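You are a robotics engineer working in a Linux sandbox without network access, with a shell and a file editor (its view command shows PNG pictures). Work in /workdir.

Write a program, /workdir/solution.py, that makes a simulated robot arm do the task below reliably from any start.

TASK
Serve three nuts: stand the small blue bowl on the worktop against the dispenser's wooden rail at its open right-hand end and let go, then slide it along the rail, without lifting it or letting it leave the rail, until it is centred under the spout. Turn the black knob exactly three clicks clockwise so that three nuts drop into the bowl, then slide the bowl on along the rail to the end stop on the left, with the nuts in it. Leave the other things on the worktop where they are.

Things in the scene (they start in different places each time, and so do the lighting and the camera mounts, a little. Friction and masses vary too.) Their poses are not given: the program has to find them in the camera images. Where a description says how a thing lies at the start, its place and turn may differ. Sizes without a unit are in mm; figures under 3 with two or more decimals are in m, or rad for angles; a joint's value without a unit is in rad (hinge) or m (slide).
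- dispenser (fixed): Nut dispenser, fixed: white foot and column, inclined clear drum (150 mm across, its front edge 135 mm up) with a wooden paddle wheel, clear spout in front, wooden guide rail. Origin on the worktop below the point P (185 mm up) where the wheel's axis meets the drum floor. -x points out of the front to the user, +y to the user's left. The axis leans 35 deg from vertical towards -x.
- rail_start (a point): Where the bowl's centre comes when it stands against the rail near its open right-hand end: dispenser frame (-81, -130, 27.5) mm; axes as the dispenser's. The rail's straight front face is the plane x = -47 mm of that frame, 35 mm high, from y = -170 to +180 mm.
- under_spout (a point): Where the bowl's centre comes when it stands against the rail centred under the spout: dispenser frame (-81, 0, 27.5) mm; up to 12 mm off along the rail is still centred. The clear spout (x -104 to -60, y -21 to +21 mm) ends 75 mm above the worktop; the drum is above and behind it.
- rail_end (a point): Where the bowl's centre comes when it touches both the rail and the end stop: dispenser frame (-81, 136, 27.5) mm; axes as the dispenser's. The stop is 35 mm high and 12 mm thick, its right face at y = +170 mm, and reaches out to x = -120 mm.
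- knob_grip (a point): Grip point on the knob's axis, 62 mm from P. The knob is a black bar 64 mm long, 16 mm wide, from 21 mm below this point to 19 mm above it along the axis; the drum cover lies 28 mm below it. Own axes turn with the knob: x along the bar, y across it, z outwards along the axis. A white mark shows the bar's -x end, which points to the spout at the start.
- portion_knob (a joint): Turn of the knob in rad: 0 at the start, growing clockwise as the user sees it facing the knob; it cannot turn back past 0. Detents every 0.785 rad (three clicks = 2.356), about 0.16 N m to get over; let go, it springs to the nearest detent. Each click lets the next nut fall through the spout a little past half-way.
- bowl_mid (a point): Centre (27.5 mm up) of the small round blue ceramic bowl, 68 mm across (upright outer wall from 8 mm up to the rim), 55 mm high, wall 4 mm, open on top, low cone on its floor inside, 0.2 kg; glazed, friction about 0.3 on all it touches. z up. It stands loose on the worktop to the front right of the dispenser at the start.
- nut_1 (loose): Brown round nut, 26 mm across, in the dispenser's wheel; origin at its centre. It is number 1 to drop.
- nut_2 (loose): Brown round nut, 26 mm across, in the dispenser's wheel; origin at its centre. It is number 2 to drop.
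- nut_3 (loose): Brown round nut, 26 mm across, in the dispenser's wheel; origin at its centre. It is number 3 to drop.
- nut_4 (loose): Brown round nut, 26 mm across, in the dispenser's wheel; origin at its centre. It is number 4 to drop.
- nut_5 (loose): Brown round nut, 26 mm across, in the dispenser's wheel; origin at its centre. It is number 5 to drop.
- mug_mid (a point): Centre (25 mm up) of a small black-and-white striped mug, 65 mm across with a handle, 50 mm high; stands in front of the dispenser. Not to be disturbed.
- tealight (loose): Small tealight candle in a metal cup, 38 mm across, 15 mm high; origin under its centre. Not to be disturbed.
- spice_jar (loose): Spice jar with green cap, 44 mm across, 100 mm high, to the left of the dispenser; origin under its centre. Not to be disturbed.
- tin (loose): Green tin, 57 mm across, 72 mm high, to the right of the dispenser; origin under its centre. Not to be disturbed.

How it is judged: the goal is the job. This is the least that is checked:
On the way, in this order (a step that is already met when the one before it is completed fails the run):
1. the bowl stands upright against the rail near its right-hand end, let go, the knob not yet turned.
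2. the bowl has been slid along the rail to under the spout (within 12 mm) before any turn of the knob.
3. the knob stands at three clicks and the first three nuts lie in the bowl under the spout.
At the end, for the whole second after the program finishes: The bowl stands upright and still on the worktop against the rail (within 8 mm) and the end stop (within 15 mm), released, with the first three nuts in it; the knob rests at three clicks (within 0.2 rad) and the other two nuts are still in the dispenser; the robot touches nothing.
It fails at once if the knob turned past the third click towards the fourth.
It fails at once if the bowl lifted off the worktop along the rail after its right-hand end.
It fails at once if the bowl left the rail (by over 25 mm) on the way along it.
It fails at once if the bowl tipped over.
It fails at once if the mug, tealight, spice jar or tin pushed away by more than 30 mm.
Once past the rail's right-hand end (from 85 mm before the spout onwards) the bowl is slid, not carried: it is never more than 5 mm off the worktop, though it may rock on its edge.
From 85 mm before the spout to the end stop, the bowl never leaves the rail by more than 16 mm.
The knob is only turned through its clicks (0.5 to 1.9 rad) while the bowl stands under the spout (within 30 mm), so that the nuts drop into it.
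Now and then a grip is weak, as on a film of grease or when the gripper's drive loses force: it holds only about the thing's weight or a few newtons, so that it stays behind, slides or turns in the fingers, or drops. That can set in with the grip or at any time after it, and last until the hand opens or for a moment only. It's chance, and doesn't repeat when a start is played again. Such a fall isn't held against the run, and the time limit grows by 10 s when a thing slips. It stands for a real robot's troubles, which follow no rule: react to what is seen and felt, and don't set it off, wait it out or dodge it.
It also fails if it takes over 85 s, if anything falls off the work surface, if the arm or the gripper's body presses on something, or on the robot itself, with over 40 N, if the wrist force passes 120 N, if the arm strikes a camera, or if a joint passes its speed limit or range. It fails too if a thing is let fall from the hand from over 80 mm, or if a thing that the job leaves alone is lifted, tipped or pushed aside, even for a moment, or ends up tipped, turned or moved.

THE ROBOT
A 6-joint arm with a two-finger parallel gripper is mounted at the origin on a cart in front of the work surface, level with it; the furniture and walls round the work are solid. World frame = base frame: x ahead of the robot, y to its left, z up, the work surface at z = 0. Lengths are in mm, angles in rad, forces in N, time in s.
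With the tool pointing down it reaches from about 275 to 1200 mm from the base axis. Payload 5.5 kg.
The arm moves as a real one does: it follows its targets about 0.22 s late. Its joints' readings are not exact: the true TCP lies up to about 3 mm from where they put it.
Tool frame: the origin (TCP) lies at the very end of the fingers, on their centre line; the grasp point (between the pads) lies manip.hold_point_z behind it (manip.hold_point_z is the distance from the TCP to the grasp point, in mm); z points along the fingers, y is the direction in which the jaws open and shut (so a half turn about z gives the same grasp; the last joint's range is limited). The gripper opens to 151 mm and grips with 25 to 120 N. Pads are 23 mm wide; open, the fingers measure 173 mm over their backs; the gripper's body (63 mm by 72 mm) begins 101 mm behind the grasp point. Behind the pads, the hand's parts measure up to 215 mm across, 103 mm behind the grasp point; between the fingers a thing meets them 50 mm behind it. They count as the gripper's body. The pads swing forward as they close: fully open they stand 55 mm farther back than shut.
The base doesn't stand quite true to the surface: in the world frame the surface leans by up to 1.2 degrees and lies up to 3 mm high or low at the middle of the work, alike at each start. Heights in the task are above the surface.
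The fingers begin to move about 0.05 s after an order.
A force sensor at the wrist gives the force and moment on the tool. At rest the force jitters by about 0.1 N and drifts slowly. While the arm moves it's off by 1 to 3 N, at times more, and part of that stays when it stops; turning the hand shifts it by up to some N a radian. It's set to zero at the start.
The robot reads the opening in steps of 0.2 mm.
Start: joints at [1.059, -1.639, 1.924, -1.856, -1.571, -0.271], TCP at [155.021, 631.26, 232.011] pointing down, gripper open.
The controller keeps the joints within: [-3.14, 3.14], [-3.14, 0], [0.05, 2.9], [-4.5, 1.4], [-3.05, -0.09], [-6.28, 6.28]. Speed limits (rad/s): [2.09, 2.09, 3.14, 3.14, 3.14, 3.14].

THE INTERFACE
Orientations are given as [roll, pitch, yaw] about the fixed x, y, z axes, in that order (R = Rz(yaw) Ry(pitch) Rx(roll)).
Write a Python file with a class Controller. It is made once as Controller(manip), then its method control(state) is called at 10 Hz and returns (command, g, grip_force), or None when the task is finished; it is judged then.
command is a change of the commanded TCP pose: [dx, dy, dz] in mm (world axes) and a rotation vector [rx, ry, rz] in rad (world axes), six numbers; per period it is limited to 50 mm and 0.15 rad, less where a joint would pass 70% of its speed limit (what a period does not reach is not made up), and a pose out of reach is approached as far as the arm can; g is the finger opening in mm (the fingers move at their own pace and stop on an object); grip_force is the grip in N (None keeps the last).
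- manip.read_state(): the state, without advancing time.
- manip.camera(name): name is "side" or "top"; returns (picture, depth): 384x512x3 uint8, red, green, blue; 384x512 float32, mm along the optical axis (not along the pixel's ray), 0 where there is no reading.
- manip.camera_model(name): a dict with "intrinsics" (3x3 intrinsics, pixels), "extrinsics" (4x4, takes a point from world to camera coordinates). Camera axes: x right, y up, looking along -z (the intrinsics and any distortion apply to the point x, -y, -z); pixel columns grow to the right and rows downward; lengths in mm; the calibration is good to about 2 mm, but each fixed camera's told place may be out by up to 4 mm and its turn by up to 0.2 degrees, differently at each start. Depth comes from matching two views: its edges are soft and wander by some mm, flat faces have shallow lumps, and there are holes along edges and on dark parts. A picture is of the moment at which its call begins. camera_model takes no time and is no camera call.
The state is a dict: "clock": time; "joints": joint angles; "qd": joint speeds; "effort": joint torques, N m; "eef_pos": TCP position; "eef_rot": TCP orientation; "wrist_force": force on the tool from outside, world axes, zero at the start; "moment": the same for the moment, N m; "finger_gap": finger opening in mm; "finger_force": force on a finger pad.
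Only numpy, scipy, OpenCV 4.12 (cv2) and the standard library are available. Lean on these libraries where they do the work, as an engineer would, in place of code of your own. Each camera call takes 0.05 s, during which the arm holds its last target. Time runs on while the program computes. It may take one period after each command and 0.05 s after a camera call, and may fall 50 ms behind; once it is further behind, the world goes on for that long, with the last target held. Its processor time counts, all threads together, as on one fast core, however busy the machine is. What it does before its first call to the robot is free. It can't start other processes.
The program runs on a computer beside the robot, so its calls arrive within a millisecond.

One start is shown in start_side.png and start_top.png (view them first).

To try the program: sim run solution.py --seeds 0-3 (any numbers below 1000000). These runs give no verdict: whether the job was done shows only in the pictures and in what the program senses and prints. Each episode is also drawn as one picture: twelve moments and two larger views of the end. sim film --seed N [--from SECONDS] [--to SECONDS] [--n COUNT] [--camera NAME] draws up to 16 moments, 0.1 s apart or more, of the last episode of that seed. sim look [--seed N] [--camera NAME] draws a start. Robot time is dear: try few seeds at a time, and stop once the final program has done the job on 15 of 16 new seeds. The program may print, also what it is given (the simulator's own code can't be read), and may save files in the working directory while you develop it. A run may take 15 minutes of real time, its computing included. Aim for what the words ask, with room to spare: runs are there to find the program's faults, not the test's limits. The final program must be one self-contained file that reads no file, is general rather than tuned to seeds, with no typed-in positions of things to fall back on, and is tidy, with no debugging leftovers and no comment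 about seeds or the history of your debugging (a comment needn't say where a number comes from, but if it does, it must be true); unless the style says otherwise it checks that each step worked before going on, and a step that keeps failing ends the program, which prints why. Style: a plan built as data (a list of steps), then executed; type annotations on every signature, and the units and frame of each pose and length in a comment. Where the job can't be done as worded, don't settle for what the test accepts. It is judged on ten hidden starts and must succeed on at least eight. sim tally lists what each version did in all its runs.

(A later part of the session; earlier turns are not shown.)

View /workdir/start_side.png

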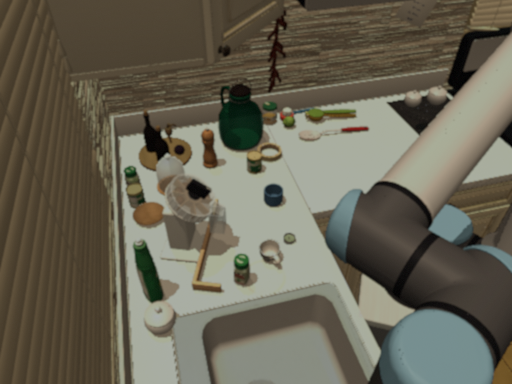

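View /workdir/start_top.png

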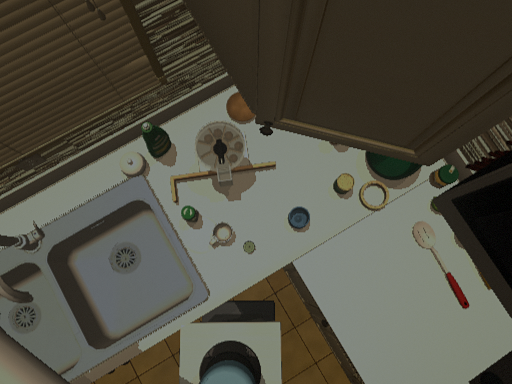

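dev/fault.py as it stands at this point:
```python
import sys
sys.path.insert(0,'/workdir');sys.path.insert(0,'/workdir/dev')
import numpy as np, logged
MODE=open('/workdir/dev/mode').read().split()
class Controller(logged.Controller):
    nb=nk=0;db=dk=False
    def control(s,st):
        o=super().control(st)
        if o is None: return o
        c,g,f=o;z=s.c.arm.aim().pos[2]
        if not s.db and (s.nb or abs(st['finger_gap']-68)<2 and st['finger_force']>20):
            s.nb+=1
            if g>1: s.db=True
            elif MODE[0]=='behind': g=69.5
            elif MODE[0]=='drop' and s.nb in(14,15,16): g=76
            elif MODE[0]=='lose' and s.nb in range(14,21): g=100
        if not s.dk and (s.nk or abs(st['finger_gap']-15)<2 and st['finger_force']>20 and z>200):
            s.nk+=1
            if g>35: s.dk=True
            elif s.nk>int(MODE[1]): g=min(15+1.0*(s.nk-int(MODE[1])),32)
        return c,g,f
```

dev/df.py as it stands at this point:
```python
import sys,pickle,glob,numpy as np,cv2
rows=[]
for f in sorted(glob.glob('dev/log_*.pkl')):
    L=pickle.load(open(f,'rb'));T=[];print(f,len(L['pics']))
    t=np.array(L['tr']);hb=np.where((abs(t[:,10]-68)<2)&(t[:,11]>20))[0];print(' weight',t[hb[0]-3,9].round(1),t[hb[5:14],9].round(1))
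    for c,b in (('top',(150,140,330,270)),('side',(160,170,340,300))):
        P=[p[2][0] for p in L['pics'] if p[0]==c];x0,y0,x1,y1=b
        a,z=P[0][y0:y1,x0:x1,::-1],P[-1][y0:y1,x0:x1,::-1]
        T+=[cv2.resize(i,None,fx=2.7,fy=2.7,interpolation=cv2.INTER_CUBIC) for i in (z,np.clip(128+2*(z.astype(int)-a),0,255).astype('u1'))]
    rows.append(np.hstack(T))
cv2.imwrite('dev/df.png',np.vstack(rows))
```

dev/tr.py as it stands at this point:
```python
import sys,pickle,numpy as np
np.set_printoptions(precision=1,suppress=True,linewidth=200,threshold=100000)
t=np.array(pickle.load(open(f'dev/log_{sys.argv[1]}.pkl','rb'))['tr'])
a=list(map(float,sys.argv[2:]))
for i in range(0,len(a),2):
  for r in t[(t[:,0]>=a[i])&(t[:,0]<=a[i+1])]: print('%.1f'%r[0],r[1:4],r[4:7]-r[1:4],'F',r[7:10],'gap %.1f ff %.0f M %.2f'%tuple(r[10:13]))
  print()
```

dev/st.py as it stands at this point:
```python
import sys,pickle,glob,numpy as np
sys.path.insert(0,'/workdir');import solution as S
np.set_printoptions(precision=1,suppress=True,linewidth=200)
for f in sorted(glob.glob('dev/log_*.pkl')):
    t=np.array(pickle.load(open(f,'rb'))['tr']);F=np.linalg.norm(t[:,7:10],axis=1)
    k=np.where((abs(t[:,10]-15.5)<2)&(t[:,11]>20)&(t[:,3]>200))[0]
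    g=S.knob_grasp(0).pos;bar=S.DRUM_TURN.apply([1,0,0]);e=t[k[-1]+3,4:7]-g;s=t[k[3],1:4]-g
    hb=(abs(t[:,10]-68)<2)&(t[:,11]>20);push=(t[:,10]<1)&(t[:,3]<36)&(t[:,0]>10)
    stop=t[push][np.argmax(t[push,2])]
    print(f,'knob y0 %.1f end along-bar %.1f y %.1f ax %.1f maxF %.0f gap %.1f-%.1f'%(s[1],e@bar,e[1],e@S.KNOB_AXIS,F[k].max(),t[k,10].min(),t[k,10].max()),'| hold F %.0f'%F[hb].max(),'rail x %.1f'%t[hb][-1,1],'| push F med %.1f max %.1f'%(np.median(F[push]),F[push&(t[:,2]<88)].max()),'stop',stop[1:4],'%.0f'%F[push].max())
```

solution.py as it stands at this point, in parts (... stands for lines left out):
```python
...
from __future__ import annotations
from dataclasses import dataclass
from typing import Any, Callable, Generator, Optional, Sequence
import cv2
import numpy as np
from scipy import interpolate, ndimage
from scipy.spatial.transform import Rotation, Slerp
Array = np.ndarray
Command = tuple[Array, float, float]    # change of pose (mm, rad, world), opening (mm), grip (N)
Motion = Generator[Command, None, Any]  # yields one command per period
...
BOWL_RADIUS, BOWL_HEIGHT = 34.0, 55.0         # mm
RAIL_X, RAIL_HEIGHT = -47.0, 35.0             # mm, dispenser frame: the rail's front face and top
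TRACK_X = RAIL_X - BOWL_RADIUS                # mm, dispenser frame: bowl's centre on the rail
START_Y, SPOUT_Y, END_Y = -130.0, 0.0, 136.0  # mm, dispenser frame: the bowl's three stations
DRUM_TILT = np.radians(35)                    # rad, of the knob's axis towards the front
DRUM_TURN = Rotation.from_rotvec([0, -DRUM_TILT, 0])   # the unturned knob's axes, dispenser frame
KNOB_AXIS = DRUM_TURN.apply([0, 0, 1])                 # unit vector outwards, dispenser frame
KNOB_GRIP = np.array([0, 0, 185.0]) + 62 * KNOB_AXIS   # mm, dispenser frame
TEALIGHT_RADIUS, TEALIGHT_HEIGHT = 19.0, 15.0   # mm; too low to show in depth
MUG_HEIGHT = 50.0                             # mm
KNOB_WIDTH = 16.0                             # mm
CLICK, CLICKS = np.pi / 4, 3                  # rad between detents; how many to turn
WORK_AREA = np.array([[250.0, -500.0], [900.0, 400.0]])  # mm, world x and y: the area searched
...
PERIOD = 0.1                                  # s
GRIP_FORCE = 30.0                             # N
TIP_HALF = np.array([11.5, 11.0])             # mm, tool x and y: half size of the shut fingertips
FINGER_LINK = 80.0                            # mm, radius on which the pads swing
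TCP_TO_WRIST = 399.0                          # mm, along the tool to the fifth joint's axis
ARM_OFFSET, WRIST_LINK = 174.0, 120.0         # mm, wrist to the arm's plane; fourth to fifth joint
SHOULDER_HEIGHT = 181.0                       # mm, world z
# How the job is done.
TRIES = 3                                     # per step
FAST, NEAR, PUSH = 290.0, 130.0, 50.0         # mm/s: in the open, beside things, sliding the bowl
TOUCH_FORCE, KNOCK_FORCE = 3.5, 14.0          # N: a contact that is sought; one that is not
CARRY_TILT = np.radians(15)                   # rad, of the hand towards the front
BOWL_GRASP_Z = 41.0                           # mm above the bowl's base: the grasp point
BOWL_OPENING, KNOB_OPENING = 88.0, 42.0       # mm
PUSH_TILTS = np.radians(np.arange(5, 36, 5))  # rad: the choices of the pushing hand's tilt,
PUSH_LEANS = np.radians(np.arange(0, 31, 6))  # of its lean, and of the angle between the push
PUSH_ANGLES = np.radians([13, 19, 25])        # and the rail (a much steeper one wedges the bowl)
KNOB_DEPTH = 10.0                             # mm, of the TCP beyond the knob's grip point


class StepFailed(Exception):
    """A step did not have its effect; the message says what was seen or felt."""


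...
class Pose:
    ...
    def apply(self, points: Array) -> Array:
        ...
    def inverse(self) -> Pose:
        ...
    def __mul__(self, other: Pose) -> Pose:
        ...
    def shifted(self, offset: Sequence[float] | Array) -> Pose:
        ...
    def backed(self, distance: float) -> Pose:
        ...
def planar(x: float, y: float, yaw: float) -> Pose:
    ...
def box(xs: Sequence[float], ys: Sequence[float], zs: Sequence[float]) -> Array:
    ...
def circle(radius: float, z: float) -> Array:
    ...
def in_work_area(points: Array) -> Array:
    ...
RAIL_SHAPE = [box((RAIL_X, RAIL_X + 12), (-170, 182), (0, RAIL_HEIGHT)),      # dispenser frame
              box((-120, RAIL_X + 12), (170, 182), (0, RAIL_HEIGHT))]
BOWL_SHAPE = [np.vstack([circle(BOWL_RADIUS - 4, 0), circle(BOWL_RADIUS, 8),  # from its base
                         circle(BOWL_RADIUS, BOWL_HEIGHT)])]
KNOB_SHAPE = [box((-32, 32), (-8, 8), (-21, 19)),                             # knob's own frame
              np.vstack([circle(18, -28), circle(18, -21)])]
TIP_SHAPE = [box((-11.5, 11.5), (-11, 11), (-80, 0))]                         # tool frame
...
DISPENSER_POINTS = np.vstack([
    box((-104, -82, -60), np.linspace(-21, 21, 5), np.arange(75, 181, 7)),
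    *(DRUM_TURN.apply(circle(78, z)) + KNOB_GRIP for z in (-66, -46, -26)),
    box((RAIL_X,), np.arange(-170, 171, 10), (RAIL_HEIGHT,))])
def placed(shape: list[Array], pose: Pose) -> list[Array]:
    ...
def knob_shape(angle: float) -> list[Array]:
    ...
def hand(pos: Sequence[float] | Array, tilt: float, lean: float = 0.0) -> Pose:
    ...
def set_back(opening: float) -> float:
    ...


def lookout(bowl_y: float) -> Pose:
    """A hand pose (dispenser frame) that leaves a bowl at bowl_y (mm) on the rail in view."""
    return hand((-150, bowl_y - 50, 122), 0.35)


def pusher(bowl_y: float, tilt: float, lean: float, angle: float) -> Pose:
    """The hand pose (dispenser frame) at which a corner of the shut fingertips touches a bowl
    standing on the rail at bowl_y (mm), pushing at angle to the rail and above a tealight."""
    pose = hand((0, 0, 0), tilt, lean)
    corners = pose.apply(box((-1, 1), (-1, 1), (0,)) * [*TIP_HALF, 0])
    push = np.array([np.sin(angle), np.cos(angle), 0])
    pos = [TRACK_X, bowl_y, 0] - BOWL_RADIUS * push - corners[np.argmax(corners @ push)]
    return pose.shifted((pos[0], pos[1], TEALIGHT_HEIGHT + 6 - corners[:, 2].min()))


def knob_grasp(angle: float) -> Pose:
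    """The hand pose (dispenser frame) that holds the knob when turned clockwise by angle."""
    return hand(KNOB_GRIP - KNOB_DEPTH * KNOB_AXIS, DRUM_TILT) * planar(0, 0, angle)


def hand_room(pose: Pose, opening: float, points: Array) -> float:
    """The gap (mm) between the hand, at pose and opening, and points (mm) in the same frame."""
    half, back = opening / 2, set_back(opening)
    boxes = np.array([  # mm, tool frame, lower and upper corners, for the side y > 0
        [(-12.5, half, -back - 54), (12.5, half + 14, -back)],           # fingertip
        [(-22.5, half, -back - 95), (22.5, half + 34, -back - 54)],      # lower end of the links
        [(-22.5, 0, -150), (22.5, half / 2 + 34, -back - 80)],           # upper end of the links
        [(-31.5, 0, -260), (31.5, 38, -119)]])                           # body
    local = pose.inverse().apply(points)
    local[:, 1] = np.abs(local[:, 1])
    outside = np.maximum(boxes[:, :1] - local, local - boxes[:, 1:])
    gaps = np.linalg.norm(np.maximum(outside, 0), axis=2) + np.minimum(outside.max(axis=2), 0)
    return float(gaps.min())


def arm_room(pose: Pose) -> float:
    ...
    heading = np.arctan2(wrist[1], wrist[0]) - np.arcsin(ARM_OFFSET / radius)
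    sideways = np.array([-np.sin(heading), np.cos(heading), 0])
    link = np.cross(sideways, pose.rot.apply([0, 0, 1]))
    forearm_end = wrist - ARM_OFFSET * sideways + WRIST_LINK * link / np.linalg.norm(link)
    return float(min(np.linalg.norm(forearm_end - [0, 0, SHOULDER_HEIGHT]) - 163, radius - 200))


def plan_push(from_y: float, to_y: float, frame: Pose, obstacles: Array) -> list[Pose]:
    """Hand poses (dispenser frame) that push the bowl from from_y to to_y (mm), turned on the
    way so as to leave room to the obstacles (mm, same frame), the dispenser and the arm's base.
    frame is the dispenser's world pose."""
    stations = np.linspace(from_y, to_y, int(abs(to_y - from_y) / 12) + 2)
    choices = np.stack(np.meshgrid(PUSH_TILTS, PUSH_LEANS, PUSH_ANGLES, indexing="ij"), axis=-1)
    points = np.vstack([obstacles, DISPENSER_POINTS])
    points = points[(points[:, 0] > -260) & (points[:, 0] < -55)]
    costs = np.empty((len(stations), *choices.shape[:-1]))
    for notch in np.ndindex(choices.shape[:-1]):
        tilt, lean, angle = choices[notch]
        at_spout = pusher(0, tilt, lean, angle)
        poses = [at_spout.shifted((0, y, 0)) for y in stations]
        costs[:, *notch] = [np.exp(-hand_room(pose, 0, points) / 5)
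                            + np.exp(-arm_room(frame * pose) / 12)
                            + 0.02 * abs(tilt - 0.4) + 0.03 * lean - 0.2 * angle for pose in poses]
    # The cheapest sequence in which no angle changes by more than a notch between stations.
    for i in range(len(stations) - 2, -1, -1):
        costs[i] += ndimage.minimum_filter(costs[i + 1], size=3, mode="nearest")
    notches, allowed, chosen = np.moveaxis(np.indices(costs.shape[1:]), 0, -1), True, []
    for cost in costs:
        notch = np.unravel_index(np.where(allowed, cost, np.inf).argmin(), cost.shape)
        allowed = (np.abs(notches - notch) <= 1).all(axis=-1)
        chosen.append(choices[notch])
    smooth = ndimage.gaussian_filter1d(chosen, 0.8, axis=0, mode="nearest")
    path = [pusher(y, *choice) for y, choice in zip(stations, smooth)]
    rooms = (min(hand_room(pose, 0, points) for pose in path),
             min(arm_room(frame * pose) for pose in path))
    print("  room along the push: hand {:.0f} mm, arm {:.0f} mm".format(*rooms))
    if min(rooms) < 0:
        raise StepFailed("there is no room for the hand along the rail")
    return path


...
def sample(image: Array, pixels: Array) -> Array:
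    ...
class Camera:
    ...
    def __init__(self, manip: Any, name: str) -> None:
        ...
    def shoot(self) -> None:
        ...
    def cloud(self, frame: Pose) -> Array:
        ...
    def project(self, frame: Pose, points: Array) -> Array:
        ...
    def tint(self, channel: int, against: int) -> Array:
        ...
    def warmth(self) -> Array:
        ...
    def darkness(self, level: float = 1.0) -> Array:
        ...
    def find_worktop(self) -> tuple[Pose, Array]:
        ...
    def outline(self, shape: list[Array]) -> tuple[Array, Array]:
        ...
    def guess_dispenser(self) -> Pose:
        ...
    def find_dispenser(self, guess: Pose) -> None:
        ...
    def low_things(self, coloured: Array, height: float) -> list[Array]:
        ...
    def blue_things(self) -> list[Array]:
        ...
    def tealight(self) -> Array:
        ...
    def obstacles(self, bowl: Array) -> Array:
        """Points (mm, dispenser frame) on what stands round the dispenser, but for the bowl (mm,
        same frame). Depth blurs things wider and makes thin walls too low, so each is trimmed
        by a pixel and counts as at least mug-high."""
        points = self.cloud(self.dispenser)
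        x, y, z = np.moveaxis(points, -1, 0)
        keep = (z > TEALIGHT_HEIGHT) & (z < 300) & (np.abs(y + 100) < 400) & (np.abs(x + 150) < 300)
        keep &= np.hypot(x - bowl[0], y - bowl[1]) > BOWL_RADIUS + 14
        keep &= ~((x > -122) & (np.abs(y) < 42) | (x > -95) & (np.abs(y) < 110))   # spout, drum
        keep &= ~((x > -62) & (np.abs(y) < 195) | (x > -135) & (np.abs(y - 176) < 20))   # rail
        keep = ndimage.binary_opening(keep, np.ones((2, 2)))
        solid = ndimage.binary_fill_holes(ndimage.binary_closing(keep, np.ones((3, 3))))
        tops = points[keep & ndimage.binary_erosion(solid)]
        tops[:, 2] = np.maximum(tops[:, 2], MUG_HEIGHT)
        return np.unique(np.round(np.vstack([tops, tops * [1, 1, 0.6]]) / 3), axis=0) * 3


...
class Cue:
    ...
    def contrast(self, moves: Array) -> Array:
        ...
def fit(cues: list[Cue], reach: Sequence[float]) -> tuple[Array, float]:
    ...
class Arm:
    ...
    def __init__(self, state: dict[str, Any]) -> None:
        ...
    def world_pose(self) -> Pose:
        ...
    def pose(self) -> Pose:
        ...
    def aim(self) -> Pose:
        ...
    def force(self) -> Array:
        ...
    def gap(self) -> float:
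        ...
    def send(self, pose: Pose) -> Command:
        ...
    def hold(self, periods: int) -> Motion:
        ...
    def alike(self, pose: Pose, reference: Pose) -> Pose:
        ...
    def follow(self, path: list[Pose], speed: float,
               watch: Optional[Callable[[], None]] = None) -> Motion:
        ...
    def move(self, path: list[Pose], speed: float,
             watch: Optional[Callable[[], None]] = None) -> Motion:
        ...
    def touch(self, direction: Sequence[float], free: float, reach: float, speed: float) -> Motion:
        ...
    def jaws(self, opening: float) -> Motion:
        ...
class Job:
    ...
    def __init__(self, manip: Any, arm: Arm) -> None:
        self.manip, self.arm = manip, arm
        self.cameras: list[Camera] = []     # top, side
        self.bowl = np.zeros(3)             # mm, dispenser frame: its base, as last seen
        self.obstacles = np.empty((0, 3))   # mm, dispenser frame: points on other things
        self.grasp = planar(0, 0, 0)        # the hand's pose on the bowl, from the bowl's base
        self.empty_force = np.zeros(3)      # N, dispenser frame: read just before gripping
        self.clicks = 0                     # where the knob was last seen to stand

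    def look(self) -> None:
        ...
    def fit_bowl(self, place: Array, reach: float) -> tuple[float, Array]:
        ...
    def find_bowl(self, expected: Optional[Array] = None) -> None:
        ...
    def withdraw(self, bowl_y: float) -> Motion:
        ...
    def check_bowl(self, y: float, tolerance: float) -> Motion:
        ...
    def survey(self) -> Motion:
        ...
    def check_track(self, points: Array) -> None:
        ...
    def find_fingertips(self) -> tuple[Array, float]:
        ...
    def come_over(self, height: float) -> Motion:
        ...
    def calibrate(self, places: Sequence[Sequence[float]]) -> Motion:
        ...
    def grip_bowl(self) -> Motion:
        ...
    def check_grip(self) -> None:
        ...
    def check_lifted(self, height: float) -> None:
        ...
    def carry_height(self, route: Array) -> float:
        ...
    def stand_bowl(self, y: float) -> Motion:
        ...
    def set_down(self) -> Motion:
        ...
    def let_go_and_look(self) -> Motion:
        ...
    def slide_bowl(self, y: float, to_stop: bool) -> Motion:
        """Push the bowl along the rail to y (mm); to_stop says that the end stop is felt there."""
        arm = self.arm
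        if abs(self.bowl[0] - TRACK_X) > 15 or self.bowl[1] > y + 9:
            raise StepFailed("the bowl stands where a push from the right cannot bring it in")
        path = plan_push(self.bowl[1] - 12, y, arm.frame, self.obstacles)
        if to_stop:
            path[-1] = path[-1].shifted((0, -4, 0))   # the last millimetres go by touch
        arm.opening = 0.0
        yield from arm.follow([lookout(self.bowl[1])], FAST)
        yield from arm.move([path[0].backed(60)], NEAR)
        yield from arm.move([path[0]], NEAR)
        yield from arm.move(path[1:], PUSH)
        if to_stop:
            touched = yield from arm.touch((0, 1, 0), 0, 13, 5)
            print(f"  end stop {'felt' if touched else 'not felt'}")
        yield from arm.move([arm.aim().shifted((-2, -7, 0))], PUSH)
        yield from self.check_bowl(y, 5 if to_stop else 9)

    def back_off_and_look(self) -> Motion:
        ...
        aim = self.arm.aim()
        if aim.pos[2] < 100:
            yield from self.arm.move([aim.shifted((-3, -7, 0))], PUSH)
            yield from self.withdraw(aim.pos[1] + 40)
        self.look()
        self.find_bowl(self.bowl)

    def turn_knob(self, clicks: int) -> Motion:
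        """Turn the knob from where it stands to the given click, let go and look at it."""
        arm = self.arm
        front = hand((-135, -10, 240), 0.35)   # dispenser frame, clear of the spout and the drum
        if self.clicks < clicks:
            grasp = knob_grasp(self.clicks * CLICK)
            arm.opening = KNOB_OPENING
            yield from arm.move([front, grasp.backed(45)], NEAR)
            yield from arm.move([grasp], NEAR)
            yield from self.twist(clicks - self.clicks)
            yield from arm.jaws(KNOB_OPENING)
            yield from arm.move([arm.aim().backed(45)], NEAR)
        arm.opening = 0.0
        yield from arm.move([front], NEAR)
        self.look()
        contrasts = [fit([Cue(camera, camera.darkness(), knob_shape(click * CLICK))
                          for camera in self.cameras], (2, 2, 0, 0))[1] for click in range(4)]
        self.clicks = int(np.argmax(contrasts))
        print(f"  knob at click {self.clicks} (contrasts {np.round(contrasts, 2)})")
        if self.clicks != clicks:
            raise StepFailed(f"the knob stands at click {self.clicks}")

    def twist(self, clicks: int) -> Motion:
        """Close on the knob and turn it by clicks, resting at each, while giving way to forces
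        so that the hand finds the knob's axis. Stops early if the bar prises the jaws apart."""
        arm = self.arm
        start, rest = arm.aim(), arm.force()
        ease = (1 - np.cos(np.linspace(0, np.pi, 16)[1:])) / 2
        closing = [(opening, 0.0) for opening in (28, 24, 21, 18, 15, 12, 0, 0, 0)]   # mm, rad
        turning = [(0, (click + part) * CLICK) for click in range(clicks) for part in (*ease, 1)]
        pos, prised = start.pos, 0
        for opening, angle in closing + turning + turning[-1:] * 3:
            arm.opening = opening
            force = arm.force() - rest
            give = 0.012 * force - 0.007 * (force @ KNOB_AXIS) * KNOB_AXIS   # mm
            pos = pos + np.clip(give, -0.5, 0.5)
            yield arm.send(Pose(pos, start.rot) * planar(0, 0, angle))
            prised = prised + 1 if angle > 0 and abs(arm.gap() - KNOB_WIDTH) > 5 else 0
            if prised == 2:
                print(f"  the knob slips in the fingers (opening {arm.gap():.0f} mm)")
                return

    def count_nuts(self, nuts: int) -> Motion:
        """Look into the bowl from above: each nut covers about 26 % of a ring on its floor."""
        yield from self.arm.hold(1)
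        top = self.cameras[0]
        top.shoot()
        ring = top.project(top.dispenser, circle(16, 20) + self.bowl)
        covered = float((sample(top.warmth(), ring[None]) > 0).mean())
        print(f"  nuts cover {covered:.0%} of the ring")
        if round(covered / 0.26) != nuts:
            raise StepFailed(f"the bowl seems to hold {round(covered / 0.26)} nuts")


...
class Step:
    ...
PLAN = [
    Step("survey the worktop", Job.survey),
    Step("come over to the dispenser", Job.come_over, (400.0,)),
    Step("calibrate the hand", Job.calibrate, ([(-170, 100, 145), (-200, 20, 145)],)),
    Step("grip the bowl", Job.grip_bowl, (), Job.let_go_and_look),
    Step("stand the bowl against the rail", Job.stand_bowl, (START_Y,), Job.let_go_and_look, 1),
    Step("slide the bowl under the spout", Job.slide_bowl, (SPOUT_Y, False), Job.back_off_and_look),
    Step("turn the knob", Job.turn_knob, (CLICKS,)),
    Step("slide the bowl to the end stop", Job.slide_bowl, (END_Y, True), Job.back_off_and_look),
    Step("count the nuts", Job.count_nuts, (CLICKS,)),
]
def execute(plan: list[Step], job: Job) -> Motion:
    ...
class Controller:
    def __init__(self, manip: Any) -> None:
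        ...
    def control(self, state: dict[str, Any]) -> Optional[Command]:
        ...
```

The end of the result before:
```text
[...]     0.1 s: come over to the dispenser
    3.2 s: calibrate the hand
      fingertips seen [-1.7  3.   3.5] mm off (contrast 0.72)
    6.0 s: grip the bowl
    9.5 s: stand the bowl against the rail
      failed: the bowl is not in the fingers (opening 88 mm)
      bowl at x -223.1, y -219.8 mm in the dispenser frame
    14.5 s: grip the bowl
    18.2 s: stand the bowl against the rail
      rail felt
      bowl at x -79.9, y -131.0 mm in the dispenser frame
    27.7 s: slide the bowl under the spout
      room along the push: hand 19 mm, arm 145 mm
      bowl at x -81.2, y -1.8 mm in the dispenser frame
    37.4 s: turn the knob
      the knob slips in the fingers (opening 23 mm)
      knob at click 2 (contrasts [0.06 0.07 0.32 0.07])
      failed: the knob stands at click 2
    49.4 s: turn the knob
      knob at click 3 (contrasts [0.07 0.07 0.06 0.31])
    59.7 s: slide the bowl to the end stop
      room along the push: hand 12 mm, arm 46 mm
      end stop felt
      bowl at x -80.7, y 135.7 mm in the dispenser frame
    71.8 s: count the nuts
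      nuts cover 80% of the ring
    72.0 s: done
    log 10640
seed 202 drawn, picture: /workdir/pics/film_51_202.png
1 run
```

```bash
cd /workdir; cat > dev/lk.py <<'E'
import sys,pickle,glob
sys.path.insert(0,'/workdir')
import numpy as np,cv2, solution as S
np.set_printoptions(precision=1,suppress=True,linewidth=200)
L=pickle.load(open(f'dev/log_{sys.argv[1]}.pkl','rb'));pics=list(L['pics'])
class M:
    def camera(s,n): e=pics.pop(0);return e[2]
    def camera_model(s,n): return L['models'][n]
job=S.Job(M(),S.Arm(pics[0][1]));list(job.survey());top,side=job.cameras
T=[]
for c,e,z in ((top,L['pics'][0],50),(top,L['pics'][0],100),(side,L['pics'][1],50)):
    gx,gy=np.meshgrid(np.arange(0,-260,-.5),np.arange(220,-80,-.5),indexing='ij')
    px=c.project(c.dispenser,np.c_[gx.ravel(),gy.ravel(),np.full(gx.size,z)]).astype('f4')
    im=(cv2.remap(e[2][0][...,::-1].copy(),px[:,0].reshape(gx.shape),px[:,1].reshape(gx.shape),cv2.INTER_CUBIC)*1.2).clip(0,255).astype('u1')
    uv=lambda p:(int((220-p[1])*2),int(-p[0]*2))
    for x in (-47,-115,-150): cv2.line(im,(0,-2*x),(900,-2*x),(0,0,255))
    for y in (0,50,100,150): cv2.line(im,uv((0,y)),uv((-300,y)),(90,90,255))
    for p in job.obstacles: cv2.circle(im,uv(p),1,(255,0,255) if p[2]>80 else (0,255,255))
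    T.append(im)
cv2.imwrite('dev/lk.png',np.hstack(T))
S.print=print
E
python3 dev/lk.py 5455
```

View /workdir/dev/lk.png

```text
  dispenser at [583. -28.   5.] mm in the world frame
  bowl at x -159.6, y -126.3 mm in the dispenser frame
```

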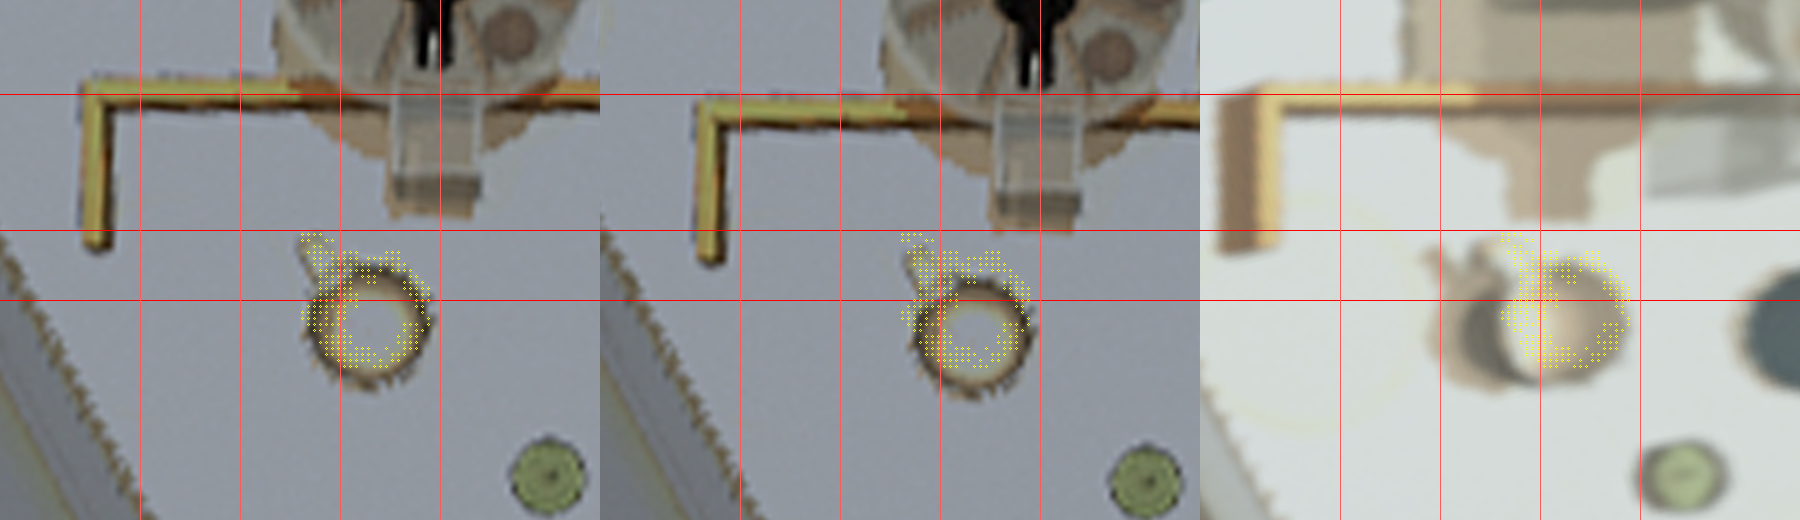

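```bash
cd /workdir; python3 - <<'E'
s=open('solution.py').read()
def rep(a,b):
    global s
    assert s.count(a)==1,(s.count(a),a)
    s=s.replace(a,b)
def between(a,b,new):
    global s
    i=s.index(a);j=s.index(b,i);s=s[:i]+new+s[j:]
between("PUSH_TILTS =","KNOB_DEPTH",'''PUSH_CHOICES = (                              # for the arguments of pusher():
    np.radians(np.arange(5, 36, 5)),          # rad, tilt
    np.radians(np.arange(0, 31, 6)),          # rad, lean
    np.radians([13, 19, 25]),                 # rad, angle; a much steeper one wedges the bowl
    np.array([0, 0.5, 1]))                    # rise
''')
between("def pusher(","def knob_grasp",'''def pusher(bowl_y: float, tilt: float, lean: float, angle: float, rise: float) -> Pose:
    """The hand pose (dispenser frame) at which a corner of the shut fingertips touches a bowl
    standing on the rail at bowl_y (mm), so as to push it at angle to the rail. With rise 0 the
    tips just clear a tealight; with rise 1 they touch the bowl just under its rim."""
    pose = hand((0, 0, 0), tilt, lean)
    corners = pose.apply(box((-1, 1), (-1, 1), (0,)) * [*TIP_HALF, 0])
    push = np.array([np.sin(angle), np.cos(angle), 0])
    corner = corners[np.argmax(corners @ push)]
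    x, y, _ = [TRACK_X, bowl_y, 0] - BOWL_RADIUS * push - corner
    low, high = TEALIGHT_HEIGHT + 6 - corners[:, 2].min(), BOWL_HEIGHT - 8 - corner[2]
    return pose.shifted((x, y, low + rise * (high - low)))


''')
rep("[(-12.5, half, -back - 54), (12.5, half + 14, -back)],   ","[(-12, half, -back - 54), (12, half + 14, -back)],       ")
rep("return float(gaps.min())","return float(gaps.min(initial=np.inf))")
between("    choices = np.stack(","    # The cheapest",'''    choices = np.stack(np.meshgrid(*PUSH_CHOICES, indexing="ij"), axis=-1)
    fixed = DISPENSER_POINTS[DISPENSER_POINTS[:, 0] < -65] - [1.5, 0, 0]   # it does not give way
    loose = obstacles[(np.abs(obstacles[:, 0] + 140) < 100) & (obstacles[:, 1] < to_y + 40)
                      & (obstacles[:, 1] > from_y - 160)]
    points = np.vstack([fixed, loose])
    costs = np.empty((len(stations), *choices.shape[:-1]))
    for notch in np.ndindex(choices.shape[:-1]):
        tilt, lean, angle, rise = choices[notch]
        at_spout = pusher(0, *choices[notch])
        poses = [at_spout.shifted((0, y, 0)) for y in stations]
        dislike = 0.02 * abs(tilt - 0.4) + 0.03 * lean - 0.2 * angle + 0.03 * rise
        costs[:, *notch] = [np.exp(-hand_room(pose, 0, points) / 5)
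                            + np.exp(-arm_room(frame * pose) / 12) + dislike for pose in poses]
''')
rep("in which no angle changes","in which no choice changes")
rep('''        tops[:, 2] = np.maximum(tops[:, 2], MUG_HEIGHT)
''','''        rays = tops - (self.from_world * self.dispenser).inverse().pos
        tops += rays * np.maximum(MUG_HEIGHT - tops[:, 2:], 0) / rays[:, 2:]
''')
rep("by a pixel and counts as at least mug-high.","by a pixel and raised along its rays to at least the mug's height.")
rep("        self.clicks = 0                     # where the knob was last seen to stand","        self.knob = 0.0                     # rad, clockwise: the knob's turn, as last seen")
between("    def turn_knob","    def count_nuts",'''    def turn_knob(self, clicks: int) -> Motion:
        """Turn the knob from where it stands to the given click, let go and look at it."""
        arm = self.arm
        front = hand((-135, -10, 240), 0.35)   # dispenser frame, clear of the spout and the drum
        grasp = knob_grasp(self.knob)
        arm.opening = KNOB_OPENING
        yield from arm.move([front, grasp.backed(45)], NEAR)
        yield from arm.move([grasp], NEAR)
        yield from self.twist([click * CLICK - self.knob for click in range(1, clicks + 1)
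                               if click == clicks or click * CLICK > self.knob + 0.2])
        yield from arm.jaws(KNOB_OPENING)
        yield from arm.move([arm.aim().backed(45)], NEAR)
        arm.opening = 0.0
        yield from arm.move([front], NEAR)
        self.look()
        self.knob = self.read_knob(clicks * CLICK + 0.3)
        print(f"  knob at {self.knob / CLICK:.1f} clicks")
        if abs(self.knob - clicks * CLICK) > 0.15:
            raise StepFailed(f"the knob is not at click {clicks}")

    def read_knob(self, most: float) -> float:
        """The knob's turn, between 0 and most, in the last pictures."""
        images = [camera.darkness() for camera in self.cameras]
        angles = np.arange(0, most, CLICK / 8)
        contrasts = [fit([Cue(camera, image, knob_shape(angle)) for camera, image
                          in zip(self.cameras, images)], (1, 1, 0, 0))[1] for angle in angles]
        return float(angles[np.argmax(contrasts)])

    def twist(self, stops: list[float]) -> Motion:
        """Close on the knob and turn the hand clockwise to each of stops (rad from here), giving
        way to forces so that it finds the knob's axis. Ends early if the bar prises the jaws."""
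        arm = self.arm
        start, rest = arm.aim(), arm.force()
        ease = [*(1 - np.cos(np.linspace(0, np.pi, 16)[1:])) / 2, 1]
        closing = [(opening, 0.0) for opening in (28, 24, 21, 18, 15, 12, 0, 0, 0)]   # mm, rad
        turning = [(0, a + (b - a) * part) for a, b in zip([0, *stops], stops) for part in ease]
        pos, prised = start.pos, 0
        for opening, angle in closing + turning + turning[-1:] * 3:
            force = arm.force() - rest
            give = 0.012 * force - 0.007 * (force @ KNOB_AXIS) * KNOB_AXIS   # mm
            pos = pos + np.clip(give, -0.5, 0.5)
            arm.opening = opening
            yield arm.send(Pose(pos, start.rot) * planar(0, 0, angle))
            prised = prised + 1 if angle > 0 and abs(arm.gap() - KNOB_WIDTH) > 5 else 0
            if prised == 2:
                print(f"  the knob slips in the fingers (opening {arm.gap():.0f} mm)")
                return

''')
open('solution.py','w').write(s)
E
python3 dev/t5.py | grep -v 'dispenser' | tr '\n' ' ' | sed 's/dev\//\n/g'
cat > dev/kn.py <<'E'
import sys,pickle,glob,io,contextlib,time
sys.path.insert(0,'/workdir')
import numpy as np,cv2, solution as S
np.set_printoptions(precision=1,suppress=True,linewidth=200)
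for f in sorted(glob.glob('dev/log_*.pkl')):
    L=pickle.load(open(f,'rb'));pics=list(L['pics'])
    class M:
        def camera(s,n): e=pics.pop(0);s.st=e[1];return e[2]
        def camera_model(s,n): return L['models'][n]
    m=M();job=S.Job(m,S.Arm(pics[0][1]))
    with contextlib.redirect_stdout(io.StringIO()): list(job.survey())
    o=[job.read_knob(2.66)/S.CLICK]
    while len(pics)>1:
        job.look()
        if m.st['eef_pos'][2]>200: t=time.time();o.append(job.read_knob(2.66)/S.CLICK);t=time.time()-t
    print(f,np.round(o,2).tolist(),round(t,2))
    if f[8:12] in('5455','9456','1062'):
        for p in S.plan_push(-12,136,job.arm.frame,job.obstacles): print('   ',p.pos,np.degrees(np.arcsin(p.rot.apply([0,0,1])[:2])),'%.1f %.1f'%(S.hand_room(p,0,job.obstacles),S.hand_room(p,0,S.DISPENSER_POINTS)))
E
python3 dev/kn.py
```

```text

s145.pkl   room along the push: hand 11 mm, arm 45 mm   t 0.58 
s143.pkl   room along the push: hand 8 mm, arm 37 mm   t 0.64 
s142.pkl   room along the push: hand 12 mm, arm 58 mm   t 0.68 
s141.pkl   room along the push: hand 8 mm, arm 32 mm   t 0.66 
s138.pkl   BLOCKED something stands 7 mm into the bowl's way, +48 mm along the rail from the spout   room along the push: hand -7 mm, arm 18 mm there is no room for the hand along the rail   t 0.64 
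s133.pkl   room along the push: hand 10 mm, arm 39 mm   t 0.65 
s131.pkl   room along the push: hand 11 mm, arm 61 mm   t 0.57 
s123.pkl   room along the push: hand 5 mm, arm 40 mm   t 0.67 
s120.pkl   BLOCKED something stands 28 mm into the bowl's way, +129 mm along the rail from the spout   room along the push: hand -7 mm, arm 64 mm there is no room for the hand along the rail   t 0.67 
s115.pkl   room along the push: hand 12 mm, arm 73 mm   t 0.66 
s114.pkl   room along the push: hand 11 mm, arm 48 mm   t 0.74 
s113.pkl   room along the push: hand 12 mm, arm 58 mm   t 0.64 
s111.pkl   room along the push: hand 11 mm, arm 34 mm   t 0.58 
s110.pkl   room along the push: hand 6 mm, arm 45 mm   t 0.67 
s108.pkl   room along the push: hand 12 mm, arm 57 mm   t 0.59 
s106.pkl   room along the push: hand 11 mm, arm 66 mm   t 0.58 
s103.pkl   room along the push: hand 11 mm, arm 72 mm   t 0.67 
cap9_9826.pkl   room along the push: hand 11 mm, arm 25 mm   t 0.59 
cap8_3469.pkl   room along the push: hand 11 mm, arm 58 mm   t 0.65 
cap7_11001.pkl   room along the push: hand 11 mm, arm 49 mm   t 0.63 
cap6_10177.pkl   room along the push: hand 11 mm, arm 43 mm   t 0.66 
cap5_7452.pkl   room along the push: hand 11 mm, arm 46 mm   t 0.60 
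cap4_6377.pkl   room along the push: hand 12 mm, arm 50 mm   t 0.65 
cap3_6481.pkl   room along the push: hand 12 mm, arm 51 mm   t 0.61 
cap2_7111.pkl   room along the push: hand 11 mm, arm 31 mm   t 0.64 
cap1_7893.pkl   room along the push: hand 11 mm, arm 67 mm   t 0.59 
cap19_7153.pkl   room along the push: hand 12 mm, arm 56 mm   t 0.59 
cap18_10048.pkl   room along the push: hand 7 mm, arm 34 mm   t 0.67 
cap17_6807.pkl   room along the push: hand 11 mm, arm 43 mm   t 0.62 
cap16_7701.pkl   room along the push: hand 7 mm, arm 37 mm   t 0.58 
cap15_10573.pkl   room along the push: hand 7 mm, arm 43 mm   t 0.66 
cap14_7837.pkl   room along the push: hand 11 mm, arm 51 mm   t 0.59 
cap13_6320.pkl   room along the push: hand 7 mm, arm 28 mm   t 0.66 
cap12_8798.pkl   room along the push: hand 12 mm, arm 46 mm   t 0.58 
cap11_10273.pkl   room along the push: hand 7 mm, arm 39 mm   t 0.67 
cap10_8836.pkl   room along the push: hand 7 mm, arm 35 mm   t 0.63 
cap0_7221.pkl   room along the push: hand 11 mm, arm 29 mm   t 0.65 dev/log_10627.pkl [0.0, 3.0] 0.16
  room along the push: hand 7 mm, arm 44 mm
    [-105.2  -49.4   31.7] [31.3 25.3] 128.5 29.7
    [-104.9  -37.8   32. ] [33.7 24.5] 115.8 20.2
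    [-104.8  -26.6   32. ] [34.9 23. ] 103.2 13.8
    [-104.8  -15.7   31.7] [35.  20.7] 90.3 12.4
    [-104.8   -4.6   31.5] [35.  19.6] 78.7 12.8
    [-104.8    6.7   31.5] [35.  19.5] 68.2 12.7
    [-104.8   18.1   31.5] [35.  19.5] 58.0 12.5
    [-104.8   29.5   31.5] [35.  19.4] 47.4 13.4
    [-104.8   40.6   31.3] [34.9 18.2] 36.0 13.3
    [-104.9   51.1   31.4] [33.6 14.8] 24.4 12.0
    [-104.5   61.1   34. ] [29.9 10.4] 13.4 8.3
    [-102.6   70.7   39.1] [25.   5.6] 8.5 9.6
    [-101.3   81.1   42.5] [20.1  1.5] 12.9 20.6
    [-102.3   92.6   43.7] [16.4  0.1] 16.0 33.4
dev/log_10640.pkl [0.0, 2.0, 3.0] 0.17
dev/log_11021.pkl [0.0, 3.0] 0.17
dev/log_11051.pkl [0.0, 0.5, 3.0] 0.16
dev/log_12654.pkl [0.0, 3.0] 0.17
dev/log_5455.pkl [0.0, 1.5, 3.0, 3.0, 3.0] 0.16
  room along the push: hand 1 mm, arm 40 mm
    [-105.2  -49.4   31.7] [31.3 25.3] 51.1 29.7
    [-104.9  -37.8   32. ] [33.7 24.5] 40.1 20.2
    [-104.8  -26.6   32. ] [34.9 23. ] 30.6 13.8
    [-104.7  -15.8   31.7] [35.  20.7] 22.8 12.3
    [-104.    -5.    31.5] [34.9 19.5] 15.4 12.0
    [-102.5    5.3   31.9] [33.7 18.4] 8.5 9.8
    [-102.    15.5   34. ] [31.3 15.2] 3.6 6.8
    [-101.9   26.    37.7] [30.1 10.4] 4.4 5.0
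    [-101.2   36.3   40. ] [29.9  5.3] 2.8 3.7
    [-99.6  46.7  41.2] [28.6  1.4] 1.3 3.0
    [-99.2  57.7  42.1] [24.9  0.1] 3.2 2.6
    [-99.5  69.1  42.8] [20.2  0. ] 4.4 12.4
    [-100.5   80.7   41.1] [17.6 -0. ] 3.6 21.9
    [-102.1   92.6   36.3] [18.9 -0. ] 9.6 34.2
dev/log_9456.pkl [0.0, 3.0] 0.16
  room along the push: hand 6 mm, arm 37 mm
    [-105.2  -49.4   31.7] [31.3 25.3] 79.3 29.7
    [-104.9  -37.8   32. ] [33.7 24.5] 67.3 20.2
    [-104.8  -26.6   32. ] [34.9 23. ] 56.0 13.8
    [-104.8  -15.7   31.7] [35.  20.7] 45.5 12.4
    [-104.8   -4.6   31.5] [35.  19.7] 37.8 12.8
    [-104.8    7.    31.7] [35.  20.7] 32.4 12.8
    [-104.8   19.    32.1] [35. 23.] 28.2 12.6
    [-104.8   30.6   32.7] [35. 24.] 23.1 12.5
    [-104.8   41.7   34. ] [34.9 22.9] 15.3 13.2
    [-104.9   52.2   36. ] [33.6 19.7] 9.7 12.1
    [-105.3   62.3   38.1] [29.9 15.5] 6.1 8.8
    [-104.9   72.3   40. ] [25.  10.9] 7.7 6.8
    [-102.9   82.    41.9] [20.1  5.8] 11.8 14.4
    [-100.6   92.2   43.4] [16.4  1.6] 15.9 29.6
```

```bash
cd /workdir; python3 - <<'E'
s=open('solution.py').read()
def rep(a,b):
    global s
    assert s.count(a)==1,(s.count(a),a)
    s=s.replace(a,b)
rep("def plan_push(from_y: float, to_y: float, frame: Pose, obstacles: Array) -> list[Pose]:","def plan_push(from_y: float, to_y: float, frame: Pose,\n              obstacles: Array) -> tuple[list[Pose], float]:")
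rep('''the arm's base.
    frame is the dispenser's world pose."""''','''the arm's base;
    and the least room (mm) that the hand has. frame is the dispenser's world pose."""''')
rep("    return path\n","    return path, rooms[0]\n")
rep("        path = plan_push(","        path, room = plan_push(")
rep("arm.move(path[1:], PUSH)","arm.move(path[1:], PUSH if room > 6 else PUSH / 2)")
open('solution.py','w').write(s)
E
rm dev/log_*; echo drop 24 > dev/mode; sim run dev/fault.py --seeds 201; python3 dev/df.py; python3 dev/tr.py 5455 61 69.5 | awk 'NR%3==0'
```

View /workdir/dev/df.png

```text
seed 201: ran (62.3 s, 2.9 s of it while the program computed)
  peaks (forces smoothed over 0.04 s; joint_speed as a share of its limit): {'wrist_N': 22.25, 'joint_speed': 0.45}
  printed:
    0.0 s: survey the worktop
      dispenser at [583. -28.   5.] mm in the world frame
      bowl at x -159.6, y -126.3 mm in the dispenser frame
    0.1 s: come over to the dispenser
    3.2 s: calibrate the hand
      fingertips seen [-0.6  6.1  3.3] mm off (contrast 0.36)
    5.9 s: grip the bowl
    9.3 s: stand the bowl against the rail
      failed: the bowl is not in the fingers (opening 74 mm)
      bowl at x -137.5, y -129.2 mm in the dispenser frame
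    14.0 s: grip the bowl
    17.4 s: stand the bowl against the rail
      rail felt
      bowl at x -81.3, y -131.3 mm in the dispenser frame
    25.7 s: slide the bowl under the spout
      room along the push: hand 18 mm, arm 101 mm
      bowl at x -81.3, y -2.0 mm in the dispenser frame
    35.8 s: turn the knob
      the knob slips in the fingers (opening 23 mm)
      knob at 1.5 clicks
      failed: the knob is not at click 3
    47.3 s: turn the knob
      knob at 3.0 clicks
    58.7 s: slide the bowl to the end stop
      room along the push: hand -1 mm, arm 58 mm
      failed: there is no room for the hand along the rail
      bowl at x -81.5, y -3.0 mm in the dispenser frame
    58.7 s: slide the bowl to the end stop
      room along the push: hand -1 mm, arm 58 mm
      failed: there is no room for the hand along the rail
      bowl at x -81.5, y -3.2 mm in the dispenser frame
    58.7 s: slide the bowl to the end stop
      room along the push: hand -1 mm, arm 58 mm
      failed: there is no room for the hand along the rail
    Stopped: could not slide the bowl to the end stop in 3 tries: there is no room for the hand along the rail
    log 5455
seed 201 drawn, picture: /workdir/pics/film_52_201.png
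1 run
dev/log_5455.pkl 18
 weight 0.0 [-1.6 -0.8 -1.1 -1.5 -1.8 -1.7 -1.6 -1.7 -1.9]
```

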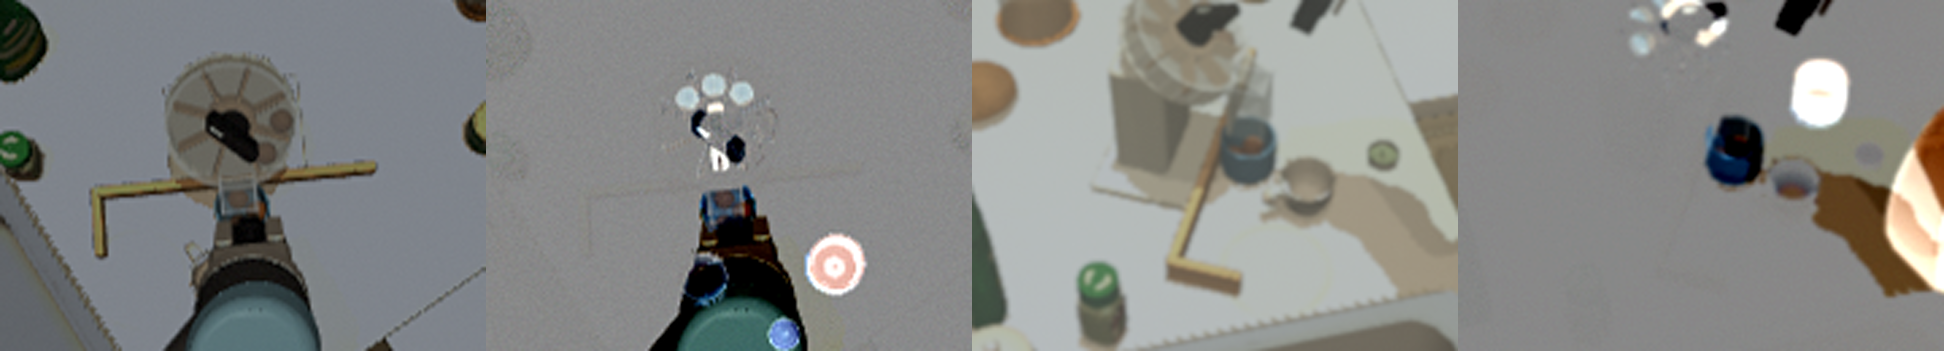

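```bash
cd /workdir; cat > dev/pl.py <<'E'
import sys,pickle,glob,io,contextlib,time,types
sys.path.insert(0,'/workdir')
import numpy as np
src=open('solution.py').read().replace("if min(rooms) < 0:","if False:")
def load(s):
    m=types.ModuleType('S');sys.modules['S']=m;exec(s,m.__dict__);return m
D=[]
L=pickle.load(open('dev/log_5455.pkl','rb'));D.append(({'top':[L['pics'][0][2]],'side':[L['pics'][1][2]],'top_m':L['models']['top'],'side_m':L['models']['side'],'st':L['pics'][0][1]}))
for k in (123,110,143): D.append(pickle.load(open(f'dev/s{k}.pkl','rb')))
for name,s in [('12',src),('8',src.replace("from_y) / 12)","from_y) / 8)")),('6',src.replace("from_y) / 12)","from_y) / 6)")),('8,40deg',src.replace("from_y) / 12)","from_y) / 8)").replace("(5, 36, 5)","(5, 41, 5)").replace("[13, 19, 25]","[10, 15, 20, 25]"))]:
  S=load(s);o=[]
  for d in D:
    class M:
        def camera(s,n): return d[n][0]
        def camera_model(s,n): return d[n+'_m']
    job=S.Job(M(),S.Arm(d['st']))
    with contextlib.redirect_stdout(io.StringIO()):
        list(job.survey())
        for y0 in (-15,-12,-10):
            t=time.time();P,r=S.plan_push(y0,136,job.arm.frame,job.obstacles);t=time.time()-t
            Q=[S.Pose(a.pos+(b.pos-a.pos)*u,a.rot*S.Rotation.from_rotvec(u*(a.rot.inv()*b.rot).as_rotvec())) for a,b in zip(P,P[1:]) for u in (0,.33,.66)]
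            o.append('%.1f/%.1f/%.0f'%(min(S.hand_room(p,0,job.obstacles) for p in Q),min(S.hand_room(p,0,S.DISPENSER_POINTS) for p in Q),min(S.arm_room(job.arm.frame*p) for p in Q)))
    o.append('|')
  print(name,*o,round(t,2))
E
python3 dev/pl.py
```

```text
12 1.3/0.4/44 0.8/0.4/40 0.9/0.9/48 | 7.7/5.5/35 7.8/5.4/37 7.7/5.5/36 | 5.9/9.6/44 5.8/9.7/44 7.0/8.3/49 | 13.1/7.4/38 12.8/7.4/37 12.6/7.4/38 | 0.65
8 0.7/0.0/40 0.7/-0.2/54 0.5/-0.2/54 | 8.0/5.1/31 7.3/5.2/39 7.1/5.3/39 | 7.0/9.3/43 6.9/9.4/43 6.8/9.5/42 | 12.7/7.6/38 12.3/7.9/37 12.1/8.0/37 | 0.88
6 1.2/0.4/36 0.6/-0.1/34 0.5/-0.1/34 | 8.3/5.4/32 8.5/5.0/32 8.4/5.3/32 | 7.3/5.7/38 7.2/5.8/37 6.8/6.5/40 | 11.5/8.3/36 11.8/8.1/37 11.6/8.2/36 | 1.13
8,40deg 1.4/0.4/39 1.3/0.5/39 1.1/0.5/39 | 7.8/5.4/31 7.3/5.3/39 7.1/5.4/39 | 7.7/3.9/39 8.7/4.3/39 8.4/4.5/39 | 12.6/7.6/38 12.3/7.9/37 12.1/8.0/37 | 1.4
```

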